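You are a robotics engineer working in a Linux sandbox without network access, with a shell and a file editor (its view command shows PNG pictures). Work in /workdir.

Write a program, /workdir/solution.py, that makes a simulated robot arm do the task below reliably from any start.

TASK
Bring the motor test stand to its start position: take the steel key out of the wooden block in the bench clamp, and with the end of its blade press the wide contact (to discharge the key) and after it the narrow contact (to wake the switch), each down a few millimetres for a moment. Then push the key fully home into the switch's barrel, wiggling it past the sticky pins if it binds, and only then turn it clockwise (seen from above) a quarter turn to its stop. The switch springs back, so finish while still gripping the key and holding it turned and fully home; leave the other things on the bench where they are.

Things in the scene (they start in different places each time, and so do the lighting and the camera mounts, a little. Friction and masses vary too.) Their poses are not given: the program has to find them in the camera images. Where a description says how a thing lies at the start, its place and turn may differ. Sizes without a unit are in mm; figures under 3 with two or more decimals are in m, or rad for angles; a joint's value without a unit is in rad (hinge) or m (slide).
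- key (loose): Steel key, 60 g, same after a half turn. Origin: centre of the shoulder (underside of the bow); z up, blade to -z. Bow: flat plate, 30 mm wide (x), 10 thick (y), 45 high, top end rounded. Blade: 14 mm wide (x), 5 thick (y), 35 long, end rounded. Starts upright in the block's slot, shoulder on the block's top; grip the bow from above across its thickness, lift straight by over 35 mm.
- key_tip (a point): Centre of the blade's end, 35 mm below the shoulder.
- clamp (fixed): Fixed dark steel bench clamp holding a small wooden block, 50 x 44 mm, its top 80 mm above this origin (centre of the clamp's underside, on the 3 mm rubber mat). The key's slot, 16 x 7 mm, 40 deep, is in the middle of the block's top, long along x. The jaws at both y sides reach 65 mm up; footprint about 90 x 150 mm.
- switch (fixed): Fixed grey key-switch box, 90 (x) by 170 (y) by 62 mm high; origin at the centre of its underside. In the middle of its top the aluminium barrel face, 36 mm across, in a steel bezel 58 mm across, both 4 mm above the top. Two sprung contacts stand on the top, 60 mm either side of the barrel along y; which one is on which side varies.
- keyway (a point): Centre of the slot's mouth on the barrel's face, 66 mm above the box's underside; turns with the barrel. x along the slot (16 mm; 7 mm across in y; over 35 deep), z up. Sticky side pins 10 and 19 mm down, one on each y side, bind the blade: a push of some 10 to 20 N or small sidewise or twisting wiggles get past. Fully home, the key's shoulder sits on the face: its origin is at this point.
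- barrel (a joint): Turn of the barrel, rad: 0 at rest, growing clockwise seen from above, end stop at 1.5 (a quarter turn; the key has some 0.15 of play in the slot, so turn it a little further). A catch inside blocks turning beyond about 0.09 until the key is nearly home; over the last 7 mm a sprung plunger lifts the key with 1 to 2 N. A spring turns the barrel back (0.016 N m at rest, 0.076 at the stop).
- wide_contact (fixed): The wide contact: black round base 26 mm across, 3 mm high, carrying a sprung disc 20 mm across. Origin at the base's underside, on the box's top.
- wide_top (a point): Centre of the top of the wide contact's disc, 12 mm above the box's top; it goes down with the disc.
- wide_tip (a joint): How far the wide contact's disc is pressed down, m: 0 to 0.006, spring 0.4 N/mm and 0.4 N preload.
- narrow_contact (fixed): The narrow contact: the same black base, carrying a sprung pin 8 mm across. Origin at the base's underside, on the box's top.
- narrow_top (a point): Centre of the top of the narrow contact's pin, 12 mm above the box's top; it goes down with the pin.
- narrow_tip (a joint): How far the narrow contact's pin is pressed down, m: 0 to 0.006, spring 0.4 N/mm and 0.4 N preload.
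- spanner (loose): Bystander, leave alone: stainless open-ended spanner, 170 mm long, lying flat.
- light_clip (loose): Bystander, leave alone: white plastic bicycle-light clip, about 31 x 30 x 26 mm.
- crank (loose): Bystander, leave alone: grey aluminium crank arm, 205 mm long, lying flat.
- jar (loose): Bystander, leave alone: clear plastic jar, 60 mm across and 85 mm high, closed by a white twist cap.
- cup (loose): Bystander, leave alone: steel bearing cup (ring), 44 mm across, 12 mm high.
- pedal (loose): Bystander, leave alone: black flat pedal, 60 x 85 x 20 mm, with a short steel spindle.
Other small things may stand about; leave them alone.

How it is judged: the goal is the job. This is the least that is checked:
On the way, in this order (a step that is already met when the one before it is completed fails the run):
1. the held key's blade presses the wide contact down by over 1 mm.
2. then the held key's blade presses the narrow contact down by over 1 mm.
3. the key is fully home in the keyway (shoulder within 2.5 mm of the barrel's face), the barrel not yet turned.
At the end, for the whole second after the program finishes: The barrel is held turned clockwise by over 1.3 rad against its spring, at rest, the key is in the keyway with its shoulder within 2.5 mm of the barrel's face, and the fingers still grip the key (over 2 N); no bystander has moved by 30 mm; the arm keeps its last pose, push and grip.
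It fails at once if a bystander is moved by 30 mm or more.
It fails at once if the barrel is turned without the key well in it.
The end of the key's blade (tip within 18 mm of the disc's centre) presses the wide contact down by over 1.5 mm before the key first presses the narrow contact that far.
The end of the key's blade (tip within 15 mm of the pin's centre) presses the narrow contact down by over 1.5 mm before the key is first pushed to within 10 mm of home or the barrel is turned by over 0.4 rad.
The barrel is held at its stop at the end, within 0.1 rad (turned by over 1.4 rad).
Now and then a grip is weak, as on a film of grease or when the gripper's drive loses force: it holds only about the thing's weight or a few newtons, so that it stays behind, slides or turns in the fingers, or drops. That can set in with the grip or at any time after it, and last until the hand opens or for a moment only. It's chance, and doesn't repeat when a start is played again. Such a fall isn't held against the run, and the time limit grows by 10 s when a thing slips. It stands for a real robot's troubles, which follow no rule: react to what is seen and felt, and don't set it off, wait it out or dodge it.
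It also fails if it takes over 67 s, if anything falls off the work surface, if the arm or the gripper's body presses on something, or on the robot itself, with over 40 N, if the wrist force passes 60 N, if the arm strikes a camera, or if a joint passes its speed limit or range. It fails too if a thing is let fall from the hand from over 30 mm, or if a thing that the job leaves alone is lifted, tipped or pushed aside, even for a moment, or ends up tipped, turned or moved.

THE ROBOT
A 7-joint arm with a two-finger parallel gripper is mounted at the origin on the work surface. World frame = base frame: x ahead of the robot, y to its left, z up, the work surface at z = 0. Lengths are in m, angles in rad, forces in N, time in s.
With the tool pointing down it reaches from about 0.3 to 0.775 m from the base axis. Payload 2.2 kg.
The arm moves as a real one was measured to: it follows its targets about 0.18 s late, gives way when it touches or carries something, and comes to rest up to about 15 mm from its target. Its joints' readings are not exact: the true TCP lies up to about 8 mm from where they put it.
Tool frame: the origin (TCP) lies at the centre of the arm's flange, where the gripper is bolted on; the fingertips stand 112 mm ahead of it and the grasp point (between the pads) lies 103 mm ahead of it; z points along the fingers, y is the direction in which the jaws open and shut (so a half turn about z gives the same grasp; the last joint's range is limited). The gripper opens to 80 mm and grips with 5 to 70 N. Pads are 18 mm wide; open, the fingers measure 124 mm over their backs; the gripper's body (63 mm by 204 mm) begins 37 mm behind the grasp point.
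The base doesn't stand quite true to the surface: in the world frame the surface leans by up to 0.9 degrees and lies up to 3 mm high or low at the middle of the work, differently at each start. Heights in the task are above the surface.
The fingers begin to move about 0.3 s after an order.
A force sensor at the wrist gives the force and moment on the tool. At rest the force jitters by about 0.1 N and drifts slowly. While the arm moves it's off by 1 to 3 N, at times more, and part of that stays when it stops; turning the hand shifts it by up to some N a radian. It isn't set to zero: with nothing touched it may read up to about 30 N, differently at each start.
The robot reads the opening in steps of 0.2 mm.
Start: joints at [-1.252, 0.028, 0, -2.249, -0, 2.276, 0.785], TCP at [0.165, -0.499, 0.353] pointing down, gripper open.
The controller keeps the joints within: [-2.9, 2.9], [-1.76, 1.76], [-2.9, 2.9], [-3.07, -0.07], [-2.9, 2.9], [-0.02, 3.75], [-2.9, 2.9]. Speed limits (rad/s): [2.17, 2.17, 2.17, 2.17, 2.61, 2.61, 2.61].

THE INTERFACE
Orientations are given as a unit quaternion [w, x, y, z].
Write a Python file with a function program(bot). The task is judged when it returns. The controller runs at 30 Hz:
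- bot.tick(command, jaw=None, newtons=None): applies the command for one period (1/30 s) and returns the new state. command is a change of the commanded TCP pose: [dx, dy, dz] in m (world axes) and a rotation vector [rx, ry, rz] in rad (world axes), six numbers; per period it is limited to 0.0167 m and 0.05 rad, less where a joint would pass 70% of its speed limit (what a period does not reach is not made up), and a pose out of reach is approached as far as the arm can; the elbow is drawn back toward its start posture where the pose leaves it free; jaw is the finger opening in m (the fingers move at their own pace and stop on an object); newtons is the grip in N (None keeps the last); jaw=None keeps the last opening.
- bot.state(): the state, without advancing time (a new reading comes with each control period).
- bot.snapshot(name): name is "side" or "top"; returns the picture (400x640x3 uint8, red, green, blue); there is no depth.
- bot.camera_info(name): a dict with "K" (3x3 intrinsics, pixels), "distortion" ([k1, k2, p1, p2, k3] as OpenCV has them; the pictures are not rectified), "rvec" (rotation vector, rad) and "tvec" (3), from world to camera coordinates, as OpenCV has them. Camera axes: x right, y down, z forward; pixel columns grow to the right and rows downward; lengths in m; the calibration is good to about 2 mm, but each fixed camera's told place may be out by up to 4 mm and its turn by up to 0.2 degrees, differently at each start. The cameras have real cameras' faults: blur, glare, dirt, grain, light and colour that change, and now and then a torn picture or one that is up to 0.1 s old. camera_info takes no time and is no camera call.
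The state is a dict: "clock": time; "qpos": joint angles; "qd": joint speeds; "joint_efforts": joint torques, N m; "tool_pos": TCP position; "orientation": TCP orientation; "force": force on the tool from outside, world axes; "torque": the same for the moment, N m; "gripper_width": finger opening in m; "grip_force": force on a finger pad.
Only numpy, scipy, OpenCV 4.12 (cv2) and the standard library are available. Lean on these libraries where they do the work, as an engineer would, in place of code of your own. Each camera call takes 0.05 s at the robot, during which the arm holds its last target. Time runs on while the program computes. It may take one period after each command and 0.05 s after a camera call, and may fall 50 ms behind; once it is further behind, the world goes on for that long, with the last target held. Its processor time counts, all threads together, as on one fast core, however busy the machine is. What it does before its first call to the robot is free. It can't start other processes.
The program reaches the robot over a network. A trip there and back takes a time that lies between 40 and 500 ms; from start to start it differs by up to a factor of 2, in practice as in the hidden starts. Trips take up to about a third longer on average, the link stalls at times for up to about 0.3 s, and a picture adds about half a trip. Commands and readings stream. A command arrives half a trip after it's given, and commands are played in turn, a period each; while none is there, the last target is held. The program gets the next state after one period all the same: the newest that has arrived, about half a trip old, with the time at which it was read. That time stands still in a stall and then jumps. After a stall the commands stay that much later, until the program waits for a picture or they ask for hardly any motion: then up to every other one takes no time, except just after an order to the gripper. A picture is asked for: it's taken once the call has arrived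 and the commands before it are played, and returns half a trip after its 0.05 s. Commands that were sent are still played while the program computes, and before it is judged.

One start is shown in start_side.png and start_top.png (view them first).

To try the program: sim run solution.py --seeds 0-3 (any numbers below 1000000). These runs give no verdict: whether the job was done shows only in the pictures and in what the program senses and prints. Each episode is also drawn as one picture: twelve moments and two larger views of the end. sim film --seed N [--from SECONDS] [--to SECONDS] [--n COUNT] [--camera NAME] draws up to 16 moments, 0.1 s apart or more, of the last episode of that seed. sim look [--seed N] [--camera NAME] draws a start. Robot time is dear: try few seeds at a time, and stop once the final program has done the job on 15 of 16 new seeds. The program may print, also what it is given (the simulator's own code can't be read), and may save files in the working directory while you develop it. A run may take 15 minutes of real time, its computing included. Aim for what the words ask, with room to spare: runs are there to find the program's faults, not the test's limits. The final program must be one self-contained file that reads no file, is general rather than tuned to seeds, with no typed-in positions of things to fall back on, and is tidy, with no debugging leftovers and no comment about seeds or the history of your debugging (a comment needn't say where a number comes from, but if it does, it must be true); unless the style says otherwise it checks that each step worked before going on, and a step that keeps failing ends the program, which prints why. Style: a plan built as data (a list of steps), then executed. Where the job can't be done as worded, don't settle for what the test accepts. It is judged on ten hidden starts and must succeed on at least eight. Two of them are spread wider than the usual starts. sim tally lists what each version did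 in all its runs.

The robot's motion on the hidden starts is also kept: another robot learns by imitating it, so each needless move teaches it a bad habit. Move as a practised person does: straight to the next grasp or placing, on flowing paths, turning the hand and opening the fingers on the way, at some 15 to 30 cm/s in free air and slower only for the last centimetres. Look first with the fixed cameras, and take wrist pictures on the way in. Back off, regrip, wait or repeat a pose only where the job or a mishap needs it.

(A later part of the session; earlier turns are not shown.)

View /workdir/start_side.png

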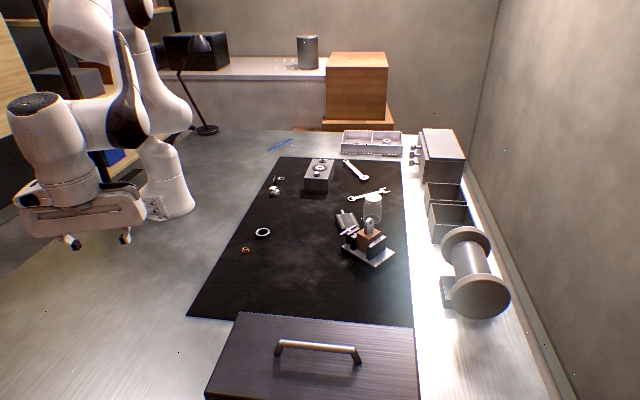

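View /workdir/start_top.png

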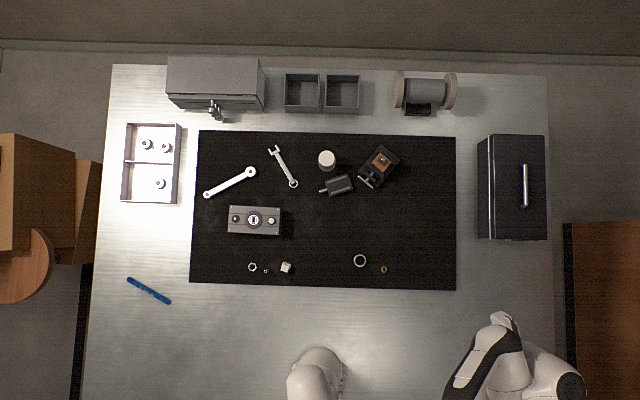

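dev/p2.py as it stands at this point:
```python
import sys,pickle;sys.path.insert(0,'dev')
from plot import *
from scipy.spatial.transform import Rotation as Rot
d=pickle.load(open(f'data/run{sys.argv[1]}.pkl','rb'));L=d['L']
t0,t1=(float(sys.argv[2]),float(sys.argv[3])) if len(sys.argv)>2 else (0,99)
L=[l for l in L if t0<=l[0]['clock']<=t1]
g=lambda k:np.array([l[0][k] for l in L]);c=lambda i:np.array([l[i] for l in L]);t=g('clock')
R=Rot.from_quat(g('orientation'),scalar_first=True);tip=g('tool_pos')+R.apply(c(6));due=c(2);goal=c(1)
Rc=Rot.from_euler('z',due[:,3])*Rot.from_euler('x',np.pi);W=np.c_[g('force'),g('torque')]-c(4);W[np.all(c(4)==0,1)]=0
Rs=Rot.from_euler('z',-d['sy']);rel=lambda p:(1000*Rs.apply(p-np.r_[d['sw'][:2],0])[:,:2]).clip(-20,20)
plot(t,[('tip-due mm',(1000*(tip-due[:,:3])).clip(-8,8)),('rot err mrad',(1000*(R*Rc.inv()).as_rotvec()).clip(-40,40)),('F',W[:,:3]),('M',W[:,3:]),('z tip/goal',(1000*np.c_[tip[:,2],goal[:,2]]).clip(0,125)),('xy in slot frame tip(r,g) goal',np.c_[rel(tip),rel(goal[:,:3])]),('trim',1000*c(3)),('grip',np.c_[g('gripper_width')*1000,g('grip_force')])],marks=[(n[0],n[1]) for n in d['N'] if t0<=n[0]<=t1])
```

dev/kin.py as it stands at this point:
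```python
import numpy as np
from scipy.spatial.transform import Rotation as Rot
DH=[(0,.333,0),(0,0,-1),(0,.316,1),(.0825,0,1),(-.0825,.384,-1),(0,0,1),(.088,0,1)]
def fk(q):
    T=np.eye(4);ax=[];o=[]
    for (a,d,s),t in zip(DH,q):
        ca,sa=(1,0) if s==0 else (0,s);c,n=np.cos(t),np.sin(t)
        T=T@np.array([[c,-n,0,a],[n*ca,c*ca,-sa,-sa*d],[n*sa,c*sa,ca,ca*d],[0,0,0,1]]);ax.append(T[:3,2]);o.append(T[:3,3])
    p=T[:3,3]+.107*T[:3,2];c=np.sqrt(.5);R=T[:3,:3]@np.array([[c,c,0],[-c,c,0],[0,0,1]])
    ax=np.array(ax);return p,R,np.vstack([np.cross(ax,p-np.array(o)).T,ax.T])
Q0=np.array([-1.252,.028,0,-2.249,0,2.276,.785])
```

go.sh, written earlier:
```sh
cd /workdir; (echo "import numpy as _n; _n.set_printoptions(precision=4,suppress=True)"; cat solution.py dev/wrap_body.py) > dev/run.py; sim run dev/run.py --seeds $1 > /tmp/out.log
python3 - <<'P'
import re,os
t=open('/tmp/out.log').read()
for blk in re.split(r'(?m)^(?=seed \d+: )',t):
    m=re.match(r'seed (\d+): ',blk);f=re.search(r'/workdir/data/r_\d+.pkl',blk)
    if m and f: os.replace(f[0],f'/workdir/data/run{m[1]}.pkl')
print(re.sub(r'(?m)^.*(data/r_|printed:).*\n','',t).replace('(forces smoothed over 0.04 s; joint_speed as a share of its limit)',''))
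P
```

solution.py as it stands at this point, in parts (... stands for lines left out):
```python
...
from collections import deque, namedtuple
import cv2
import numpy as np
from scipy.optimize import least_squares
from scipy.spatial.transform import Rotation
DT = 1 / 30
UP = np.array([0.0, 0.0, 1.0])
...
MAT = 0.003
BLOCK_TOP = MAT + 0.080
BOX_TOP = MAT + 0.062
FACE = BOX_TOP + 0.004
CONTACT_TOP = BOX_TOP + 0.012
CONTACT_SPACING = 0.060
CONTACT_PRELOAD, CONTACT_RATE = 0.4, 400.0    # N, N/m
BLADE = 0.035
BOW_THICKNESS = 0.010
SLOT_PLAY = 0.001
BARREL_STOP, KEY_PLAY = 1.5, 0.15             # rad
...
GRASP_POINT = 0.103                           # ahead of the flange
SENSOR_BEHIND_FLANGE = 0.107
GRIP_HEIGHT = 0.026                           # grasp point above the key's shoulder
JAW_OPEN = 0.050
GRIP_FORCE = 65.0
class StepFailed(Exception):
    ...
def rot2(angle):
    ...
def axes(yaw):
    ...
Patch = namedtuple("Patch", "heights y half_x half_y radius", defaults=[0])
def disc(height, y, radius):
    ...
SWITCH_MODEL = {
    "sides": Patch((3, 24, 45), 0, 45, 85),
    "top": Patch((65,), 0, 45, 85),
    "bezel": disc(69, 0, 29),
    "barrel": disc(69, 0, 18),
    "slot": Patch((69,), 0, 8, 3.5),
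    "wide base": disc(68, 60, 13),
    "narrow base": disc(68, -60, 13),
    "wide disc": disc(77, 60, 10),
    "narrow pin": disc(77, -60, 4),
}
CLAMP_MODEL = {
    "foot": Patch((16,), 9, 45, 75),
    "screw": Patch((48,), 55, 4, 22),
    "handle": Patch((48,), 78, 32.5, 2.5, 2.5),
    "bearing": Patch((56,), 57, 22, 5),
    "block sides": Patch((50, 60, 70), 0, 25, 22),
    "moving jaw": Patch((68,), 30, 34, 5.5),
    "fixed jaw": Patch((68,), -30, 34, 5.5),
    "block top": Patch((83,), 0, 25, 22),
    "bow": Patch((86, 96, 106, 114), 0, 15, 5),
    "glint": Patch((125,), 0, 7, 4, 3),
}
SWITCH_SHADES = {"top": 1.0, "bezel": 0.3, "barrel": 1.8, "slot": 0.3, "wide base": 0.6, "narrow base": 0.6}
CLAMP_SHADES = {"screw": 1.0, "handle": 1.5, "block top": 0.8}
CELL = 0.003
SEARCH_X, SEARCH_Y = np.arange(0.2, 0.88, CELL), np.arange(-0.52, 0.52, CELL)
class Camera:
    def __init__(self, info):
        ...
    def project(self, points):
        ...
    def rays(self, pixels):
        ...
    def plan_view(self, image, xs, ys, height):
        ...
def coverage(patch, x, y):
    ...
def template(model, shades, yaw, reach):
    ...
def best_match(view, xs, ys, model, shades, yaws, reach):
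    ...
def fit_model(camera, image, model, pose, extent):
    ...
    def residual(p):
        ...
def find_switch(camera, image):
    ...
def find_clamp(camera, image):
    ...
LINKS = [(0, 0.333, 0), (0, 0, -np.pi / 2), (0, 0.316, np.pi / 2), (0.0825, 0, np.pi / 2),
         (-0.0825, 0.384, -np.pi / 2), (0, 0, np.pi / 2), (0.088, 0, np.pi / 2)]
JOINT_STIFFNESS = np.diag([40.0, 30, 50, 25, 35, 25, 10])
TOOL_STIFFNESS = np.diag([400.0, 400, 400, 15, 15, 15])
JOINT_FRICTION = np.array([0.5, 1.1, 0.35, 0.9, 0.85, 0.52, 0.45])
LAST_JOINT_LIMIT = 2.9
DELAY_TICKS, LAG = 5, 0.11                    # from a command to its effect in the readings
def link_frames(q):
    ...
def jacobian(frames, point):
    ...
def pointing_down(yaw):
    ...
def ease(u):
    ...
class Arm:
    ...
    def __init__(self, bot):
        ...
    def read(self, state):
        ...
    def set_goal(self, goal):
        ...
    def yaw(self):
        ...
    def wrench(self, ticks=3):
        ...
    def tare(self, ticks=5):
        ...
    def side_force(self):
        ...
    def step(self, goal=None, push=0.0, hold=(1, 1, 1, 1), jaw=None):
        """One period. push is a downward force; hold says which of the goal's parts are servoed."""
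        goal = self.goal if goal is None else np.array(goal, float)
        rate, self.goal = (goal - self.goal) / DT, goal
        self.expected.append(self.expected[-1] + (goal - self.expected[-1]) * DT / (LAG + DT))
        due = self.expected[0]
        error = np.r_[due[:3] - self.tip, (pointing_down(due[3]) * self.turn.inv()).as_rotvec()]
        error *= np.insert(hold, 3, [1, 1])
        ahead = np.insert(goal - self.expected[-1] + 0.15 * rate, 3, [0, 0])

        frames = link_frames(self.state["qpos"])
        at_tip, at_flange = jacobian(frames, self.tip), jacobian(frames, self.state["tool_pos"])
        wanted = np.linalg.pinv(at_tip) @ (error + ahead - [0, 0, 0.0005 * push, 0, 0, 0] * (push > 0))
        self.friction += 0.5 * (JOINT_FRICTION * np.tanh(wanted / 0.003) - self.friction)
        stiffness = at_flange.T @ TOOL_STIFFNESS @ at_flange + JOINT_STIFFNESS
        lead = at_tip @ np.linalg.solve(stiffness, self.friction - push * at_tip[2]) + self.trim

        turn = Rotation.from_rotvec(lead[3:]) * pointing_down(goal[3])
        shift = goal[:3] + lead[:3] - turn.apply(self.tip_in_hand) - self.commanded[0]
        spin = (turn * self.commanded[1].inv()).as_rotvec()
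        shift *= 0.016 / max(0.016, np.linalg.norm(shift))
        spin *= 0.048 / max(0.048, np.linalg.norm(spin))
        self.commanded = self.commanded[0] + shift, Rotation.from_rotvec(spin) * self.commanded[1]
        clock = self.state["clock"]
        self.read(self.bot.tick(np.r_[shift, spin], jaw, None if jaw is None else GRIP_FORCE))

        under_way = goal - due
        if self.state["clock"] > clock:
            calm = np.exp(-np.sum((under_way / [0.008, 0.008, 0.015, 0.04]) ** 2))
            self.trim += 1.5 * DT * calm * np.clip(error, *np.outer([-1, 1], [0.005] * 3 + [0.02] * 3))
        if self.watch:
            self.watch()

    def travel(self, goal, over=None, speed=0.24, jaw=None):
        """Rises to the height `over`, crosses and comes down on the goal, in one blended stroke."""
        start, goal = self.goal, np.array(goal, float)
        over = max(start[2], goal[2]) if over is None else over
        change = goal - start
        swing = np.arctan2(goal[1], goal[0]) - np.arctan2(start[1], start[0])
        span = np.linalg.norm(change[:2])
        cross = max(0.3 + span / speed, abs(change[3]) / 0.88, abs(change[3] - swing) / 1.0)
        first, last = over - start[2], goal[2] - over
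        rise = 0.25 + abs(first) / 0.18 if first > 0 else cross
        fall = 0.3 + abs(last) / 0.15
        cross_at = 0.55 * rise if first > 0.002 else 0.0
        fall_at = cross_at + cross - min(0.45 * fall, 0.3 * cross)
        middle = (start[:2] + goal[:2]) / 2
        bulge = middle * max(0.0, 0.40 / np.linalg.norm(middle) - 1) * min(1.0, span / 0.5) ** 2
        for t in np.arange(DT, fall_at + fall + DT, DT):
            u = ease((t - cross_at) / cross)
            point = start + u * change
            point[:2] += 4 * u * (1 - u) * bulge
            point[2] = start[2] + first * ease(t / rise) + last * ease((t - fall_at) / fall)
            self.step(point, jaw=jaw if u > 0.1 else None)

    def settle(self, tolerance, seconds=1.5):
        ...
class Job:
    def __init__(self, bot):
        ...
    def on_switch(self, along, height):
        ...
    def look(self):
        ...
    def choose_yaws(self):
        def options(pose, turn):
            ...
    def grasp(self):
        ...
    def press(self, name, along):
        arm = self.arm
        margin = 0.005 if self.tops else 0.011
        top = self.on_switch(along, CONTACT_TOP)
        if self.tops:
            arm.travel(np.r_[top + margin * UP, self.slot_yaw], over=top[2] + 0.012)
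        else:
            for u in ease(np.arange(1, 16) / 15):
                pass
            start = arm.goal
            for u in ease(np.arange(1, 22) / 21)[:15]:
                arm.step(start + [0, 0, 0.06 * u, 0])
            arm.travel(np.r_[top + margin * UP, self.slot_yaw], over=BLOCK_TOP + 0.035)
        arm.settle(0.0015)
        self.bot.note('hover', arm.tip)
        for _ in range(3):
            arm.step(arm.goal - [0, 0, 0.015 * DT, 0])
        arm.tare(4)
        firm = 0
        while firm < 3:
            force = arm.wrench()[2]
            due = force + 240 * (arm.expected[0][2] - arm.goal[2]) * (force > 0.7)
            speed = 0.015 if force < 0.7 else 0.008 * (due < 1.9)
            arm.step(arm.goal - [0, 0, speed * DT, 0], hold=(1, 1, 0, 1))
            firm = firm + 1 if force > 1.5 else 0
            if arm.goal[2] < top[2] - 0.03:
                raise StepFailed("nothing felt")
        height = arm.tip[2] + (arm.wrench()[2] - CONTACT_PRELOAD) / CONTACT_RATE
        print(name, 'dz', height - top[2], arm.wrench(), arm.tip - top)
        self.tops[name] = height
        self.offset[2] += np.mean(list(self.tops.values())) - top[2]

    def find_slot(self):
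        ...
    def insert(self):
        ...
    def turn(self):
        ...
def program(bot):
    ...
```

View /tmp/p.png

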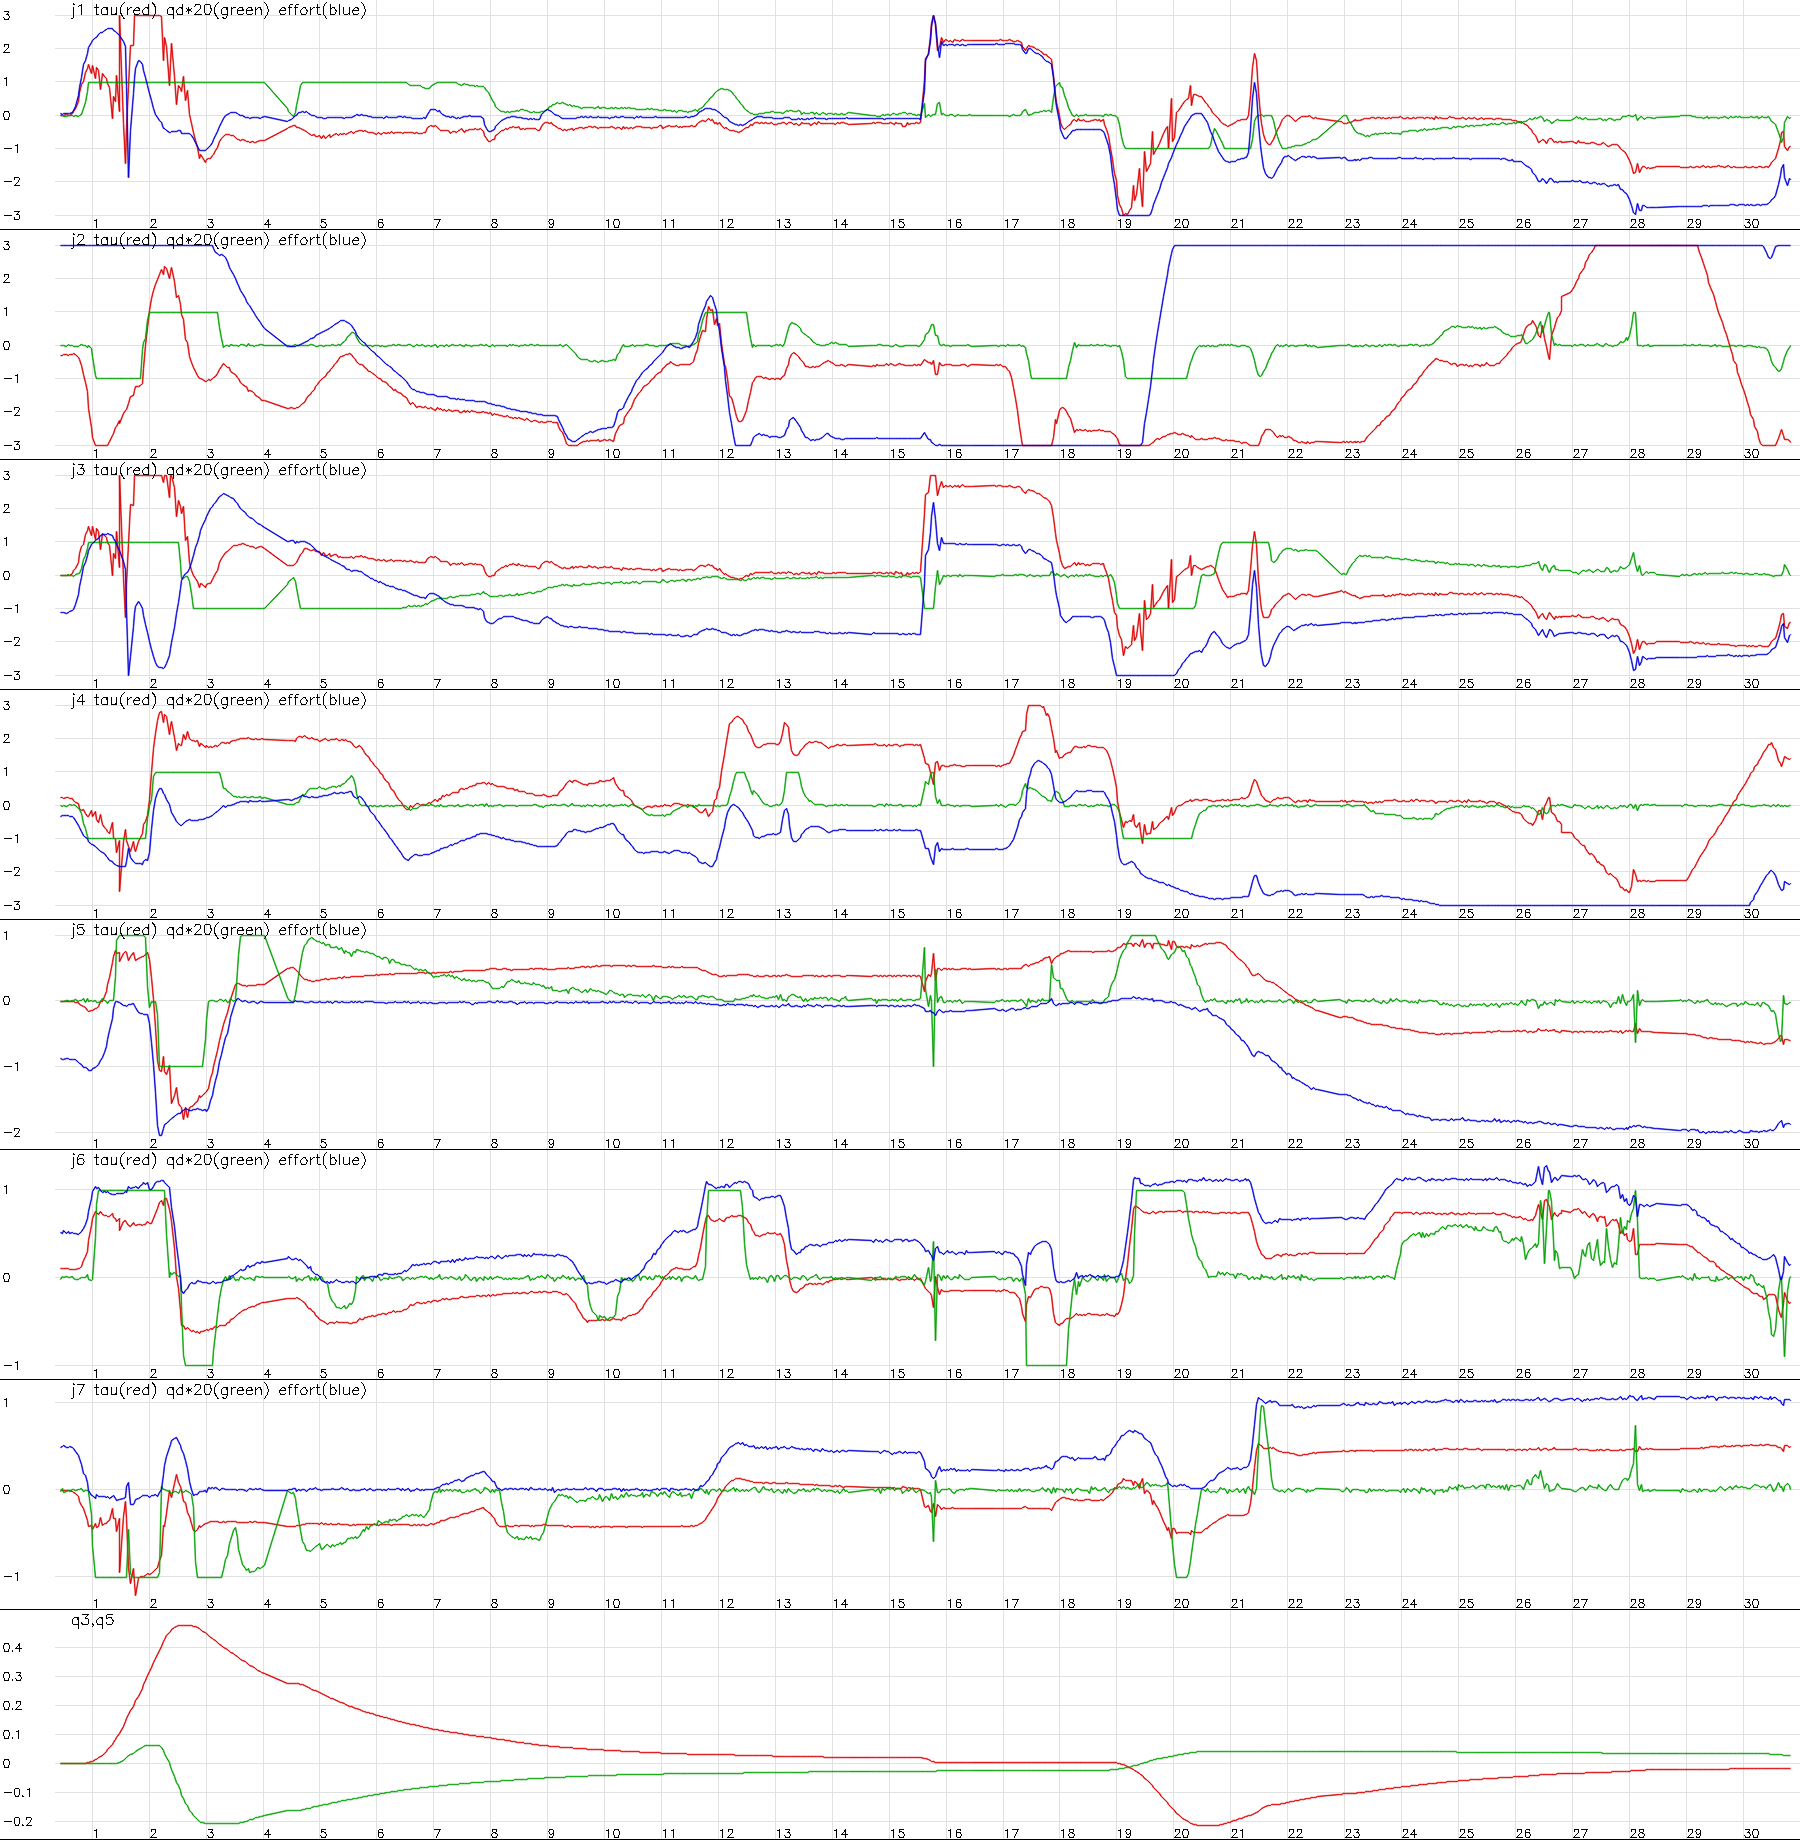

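```bash
cd /workdir; python3 - <<'E'
s=open('solution.py').read()
s=s.replace(" - [0, 0, 0.0005 * push, 0, 0, 0] * (push > 0))"," - [0, 0, 0.0003 * push, 0, 0, 0])")
s=s.replace("""            for u in ease(np.arange(1, 16) / 15):
                pass
            start = arm.goal
            for u in ease(np.arange(1, 22) / 21)[:15]:
                arm.step(start + [0, 0, 0.06 * u, 0])
            arm.travel(np.r_[top + margin * UP, self.slot_yaw], over=BLOCK_TOP + 0.035)
""","""            arm.travel(np.r_[top + margin * UP, self.slot_yaw], over=BLOCK_TOP + 0.035, straight=0.7)
""")
s=s.replace("speed=0.24, jaw=None","straight=0.55, speed=0.24, jaw=None").replace("cross_at = 0.55 * rise","cross_at = straight * rise")
open('solution.py','w').write(s)
E
bash dev/go.sh 1-1; python3 dev/p2.py 1
```

View /tmp/p.png

```text
seed 1: ran (27.45 s, 0.22 s of it while the program computed)
  peaks : {'wrist_N': 31.66, 'joint_speed': 0.25}
    grasp -0.011095876936181998 [ 0.0056 -0.0096 -0.    ] -4.824655038269759
    wide dz 0.0020999542667238386 [-0.0344  0.2337  2.3756  0.0876  0.0858  0.0009] [ 0.0016 -0.0002 -0.0028]
    narrow dz 0.002349532662415846 [-0.4462  0.0392  3.1413  0.076   0.0745  0.0011] [ 0.0017 -0.0004 -0.0045]
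    face -0.0038380829911267705
    Traceback (most recent call last):
      File "/workdir/dev/run.py", line 515, in program
        try:_program(b)
            ~~~~~~~~^^^
      File "/workdir/dev/run.py", line 493, in program
        action(*args)
        ~~~~~~^^^^^^^
      File "/workdir/dev/run.py", line 464, in insert
        raise StepFailed("not home")
    program.StepFailed: not home
    
seed 1 drawn, picture: /workdir/pics/film_29_1.png
1 run
```

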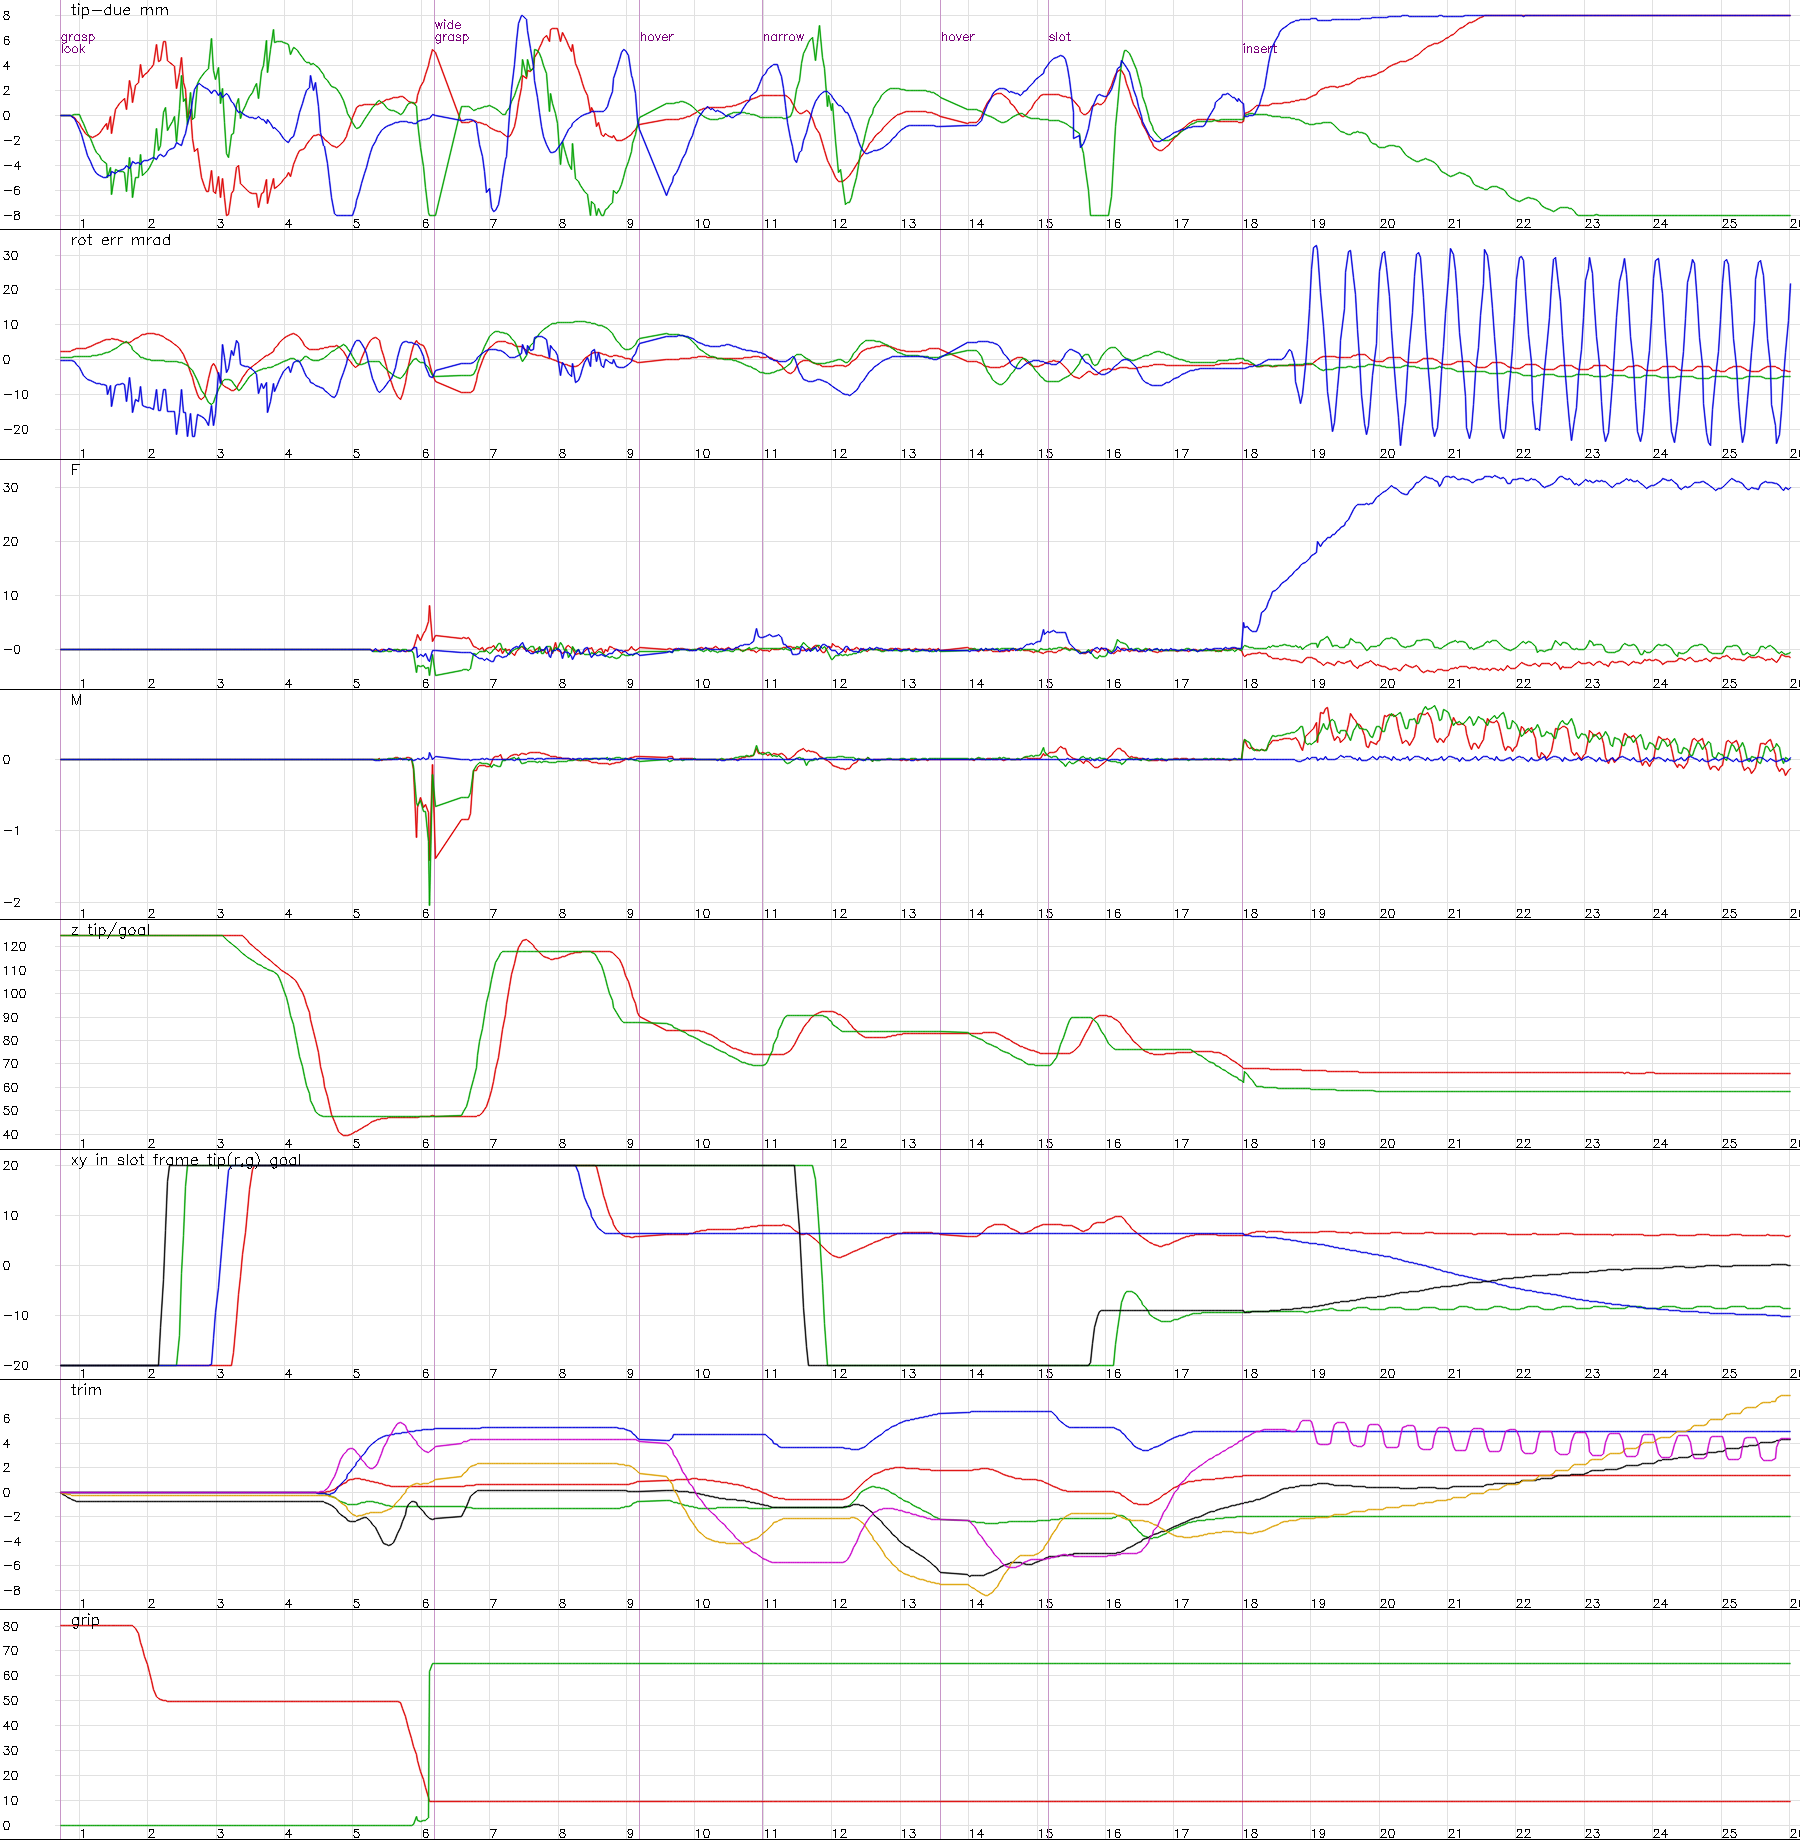

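```bash
cd /workdir; python3 - <<'E'
import pickle,numpy as np,sys
sys.path.insert(0,'dev');sys.path.insert(0,'.')
from kin import *
import solution as S
from scipy.signal import savgol_filter
np.set_printoptions(precision=3,suppress=True,linewidth=150)
d=pickle.load(open('data/run1.pkl','rb'));L=d['L']
for l in L:
    s=l[0]
    if 10.3<s['clock']<11.3 or 14.6<s['clock']<15.3 or 17.8<s['clock']<18.2:
        tip=s['tool_pos']+Rot.from_quat(s['orientation'],scalar_first=True).apply(l[6]);print('%.2f z %.1f goal %.1f'%(s['clock'],tip[2]*1e3,l[1][2]*1e3),s['force']-l[4][:3],s['torque']-l[4][3:])
g=lambda k:np.array([l[0][k] for l in L]);t=g('clock');q=g('qpos');qd=g('qd');C=np.array([l[5] for l in L])
pc=fk(Q0)[0]+np.cumsum(C[:,:3],0);R=Rot.from_matrix(fk(Q0)[1]);Rc=[]
for c in C:R=Rot.from_rotvec(c[3:])*R;Rc.append(R)
Kq=np.array([40,30,50,25,35,25,10.]);Kx=np.array([400,400,400,15,15,15.]);Dq=np.array([4,6,5,5,3,2,1.]);Dx=np.array([37,37,37,2,2,2.])
qdd=savgol_filter(qd,5,2,deriv=1,delta=1/30,axis=0)
ok=((t>1)&(t<5.7))|((t>7.3)&(t<9))|((t>11.5)&(t<13.4))|((t>15.6)&(t<17.7))
for lag in(3,4,5,6):
  A=[];B=[]
  for k in np.nonzero(ok)[0]:
    a,R,J=fk(q[k]);kk=k-lag;e=np.r_[pc[kk]-a,(Rc[kk]*Rot.from_matrix(R).inv()).as_rotvec()]
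    W=np.diag(1/Kq);dq=W@J.T@np.linalg.solve(J@W@J.T,e)
    tau=J.T@(Kx*e)+Kq*dq-(J.T@(Dx*(J@qd[k]))+Dq*qd[k])
    F=S.link_frames(q[k]);Ms=[]
    for n,p in((4,F[3,:3,3]),(5,F[4,:3,3]),(7,a)):
        Jp=S.jacobian(F,p)[:3].copy();Jp[:,n:]=0;Ms.append(Jp.T@Jp@qdd[k]);
    Ms.append(qdd[k]);Ms.append(J[2])
    for j in (1,3,5,6):
        if abs(qd[k,j])>.015:
            A.append(np.r_[[m[j] for m in Ms],np.eye(7)[j]*np.sign(qd[k,j]),np.eye(7)[j]*qd[k,j],np.eye(7)[j]]);B.append(tau[j])
  A=np.array(A);x=np.linalg.lstsq(A,B,rcond=1e-6)[0];print(lag,np.std(A@x-B),x[:5],x[5:].reshape(3,7))
E
```

```text
10.32 z 81.0 goal 76.5 [ 0.384 -0.423 -0.014] [-0.003  0.003 -0.007]
10.35 z 80.4 goal 76.0 [ 0.137 -0.349  0.101] [-0.002  0.004 -0.004]
10.38 z 79.8 goal 75.5 [ 0.314 -0.248  0.043] [ 0.005  0.009 -0.01 ]
10.42 z 79.2 goal 75.0 [ 0.117 -0.067 -0.171] [ 0.003  0.003 -0.007]
10.46 z 78.5 goal 74.5 [ 0.212 -0.062  0.055] [0.005 0.006 0.002]
10.48 z 78.1 goal 74.0 [ 0.379 -0.163  0.151] [0.007 0.004 0.005]
10.53 z 77.4 goal 73.5 [ 0.031 -0.237 -0.027] [ 0.008  0.004 -0.005]
10.56 z 76.9 goal 73.0 [ 0.059 -0.233 -0.004] [ 0.     0.019 -0.002]
10.58 z 76.6 goal 72.5 [ 0.161 -0.008  0.384] [-0.005  0.035  0.003]
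10.62 z 76.2 goal 72.0 [0.373 0.02  0.441] [ 0.006  0.035 -0.009]
10.66 z 75.8 goal 71.5 [-0.057 -0.029  0.873] [ 0.021  0.046 -0.001]
10.68 z 75.6 goal 71.0 [-0.119 -0.252  0.868] [ 0.025  0.04  -0.005]
10.72 z 75.3 goal 70.7 [-0.162 -0.101  0.973] [0.032 0.046 0.002]
10.75 z 75.1 goal 70.4 [0.105 0.118 1.036] [ 0.038  0.05  -0.001]
10.78 z 74.8 goal 70.2 [0.055 0.367 0.97 ] [ 0.044  0.046 -0.   ]
10.81 z 74.6 goal 69.9 [-0.194  0.061  1.252] [ 0.049  0.052 -0.002]
10.85 z 74.3 goal 69.6 [-0.16   0.289  1.538] [0.052 0.051 0.001]
10.89 z 74.1 goal 69.6 [-0.531  0.506  3.953] [ 0.148  0.198 -0.006]
10.92 z 74.1 goal 69.6 [-0.09   0.255  2.485] [ 0.086  0.106 -0.   ]
10.95 z 74.1 goal 69.6 [0.035 0.283 2.312] [0.083 0.079 0.003]
10.98 z 74.1 goal 69.6 [-0.049  0.164  2.33 ] [ 0.094  0.072 -0.   ]
11.02 z 74.1 goal 70.1 [-0.133  0.173  2.535] [0.084 0.09  0.003]
11.05 z 74.1 goal 71.3 [-0.183  0.171  2.601] [0.051 0.097 0.005]
11.08 z 74.1 goal 73.3 [-0.296  0.172  2.851] [ 0.065  0.093 -0.002]
11.12 z 74.1 goal 75.8 [0.151 0.197 2.428] [ 0.077  0.048 -0.001]
11.14 z 74.1 goal 78.7 [0.129 0.229 2.462] [ 0.088  0.061 -0.   ]
11.19 z 74.1 goal 81.8 [0.015 0.217 2.602] [0.063 0.045 0.002]
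11.22 z 74.1 goal 84.7 [0.118 0.203 2.851] [ 0.07   0.052 -0.005]
11.25 z 74.1 goal 87.2 [0.167 0.159 2.191] [ 0.087  0.025 -0.   ]
11.29 z 74.3 goal 89.3 [0.376 0.011 1.054] [ 0.064  0.001 -0.001]
14.61 z 80.1 goal 74.1 [-0.027  0.145  0.08 ] [0.001 0.005 0.002]
14.64 z 79.5 goal 73.6 [-0.092  0.161  0.237] [0.006 0.005 0.002]
14.68 z 79.0 goal 73.1 [ 0.149  0.077 -0.088] [0.006 0.007 0.002]
14.71 z 78.4 goal 72.6 [-0.071  0.08   0.03 ] [-0.003  0.011  0.002]
14.75 z 77.8 goal 72.1 [ 0.166 -0.159  0.175] [ 0.001 -0.004 -0.002]
14.78 z 77.4 goal 71.6 [0.104 0.058 0.185] [0.018 0.009 0.005]
14.80 z 77.2 goal 71.1 [-0.148  0.094  0.44 ] [0.03  0.023 0.001]
14.84 z 76.7 goal 70.6 [-0.17   0.134  0.958] [0.031 0.037 0.004]
14.88 z 76.4 goal 70.1 [-0.125 -0.031  0.998] [ 0.013  0.045 -0.001]
14.91 z 76.2 goal 69.8 [-0.323 -0.003  1.176] [0.019 0.053 0.002]
14.94 z 75.9 goal 69.8 [-0.556 -0.004  1.025] [0.013 0.046 0.002]
14.97 z 75.6 goal 69.5 [-0.254 -0.05   1.392] [0.014 0.052 0.004]
15.01 z 75.3 goal 69.5 [-0.301 -0.292  1.509] [ 0.019  0.055 -0.002]
15.05 z 74.9 goal 69.5 [-0.49   0.163  1.462] [0.017 0.069 0.002]
15.08 z 74.6 goal 69.5 [-0.707  0.038  3.788] [ 0.083  0.168 -0.   ]
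15.11 z 74.6 goal 69.5 [-0.573 -0.041  2.76 ] [0.061 0.113 0.004]
15.14 z 74.6 goal 69.5 [-0.38   0.014  3.399] [0.075 0.062 0.002]
15.18 z 74.6 goal 69.5 [-0.386  0.145  3.266] [ 0.092  0.048 -0.002]
15.21 z 74.5 goal 70.0 [-0.412  0.079  3.331] [ 0.102  0.032 -0.003]
15.23 z 74.6 goal 71.2 [-0.455  0.179  3.522] [0.101 0.042 0.006]
15.28 z 74.6 goal 73.1 [-0.447  0.325  3.291] [0.106 0.041 0.001]
17.81 z 72.6 goal 66.0 [-0.012 -0.138  0.282] [-0.008 -0.001 -0.004]
17.85 z 71.8 goal 65.4 [ 0.305 -0.034  0.352] [-0.005  0.    -0.   ]
17.88 z 71.2 goal 64.8 [ 0.163 -0.265  0.336] [-0.006 -0.001  0.008]
17.92 z 70.3 goal 64.2 [ 0.299 -0.012  0.167] [-0.001  0.002  0.003]
17.93 z 69.9 goal 63.6 [0.047 0.242 0.155] [-0.006  0.01   0.004]
17.98 z 69.0 goal 63.0 [-0.095 -0.196  0.204] [ 0.002  0.003 -0.   ]
18.01 z 68.4 goal 62.4 [-1.143  0.671  4.98 ] [0.22  0.222 0.003]
18.03 z 68.3 goal 67.1 [-1.219  0.775  4.089] [0.281 0.276 0.   ]
18.07 z 68.3 goal 65.7 [-0.955  0.699  4.261] [0.186 0.247 0.004]
18.10 z 68.4 goal 64.4 [-0.861  0.42   3.761] [0.159 0.237 0.005]
18.15 z 68.4 goal 63.1 [-0.682  0.384  3.406] [0.164 0.146 0.008]
18.18 z 68.4 goal 61.7 [-0.623  0.171  3.414] [0.138 0.13  0.008]
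3 0.49315232857653013 [4.549 6.156 1.868 0.293 4.908] [[-0.     1.13  -0.     1.012  0.     0.487  0.587]
 [-0.     3.116  0.     3.949 -0.     0.262  0.363]
 [ 0.     1.368  0.    -1.682  0.    -0.313 -0.175]]
4 0.3352658109979604 [4.894 5.484 1.338 0.154 4.781] [[-0.     1.114 -0.     1.042  0.     0.544  0.554]
 [-0.     1.98   0.     2.112 -0.     0.128  0.262]
 [ 0.     1.191  0.    -1.441  0.    -0.327 -0.073]]
5 0.22267321177240285 [5.039 5.057 0.7   0.021 4.566] [[-0.     1.053 -0.     1.067  0.     0.606  0.51 ]
 [-0.     0.969  0.     0.235  0.    -0.134  0.163]
 [ 0.     0.955  0.    -1.185  0.    -0.333  0.024]]
6 0.22470917907483268 [ 4.96   5.392 -0.404 -0.112  4.129] [[-0.     0.939  0.     1.081  0.     0.657  0.455]
 [-0.     0.107  0.    -1.664  0.    -0.383  0.072]
 [ 0.     0.583  0.    -0.864  0.    -0.311  0.119]]
```

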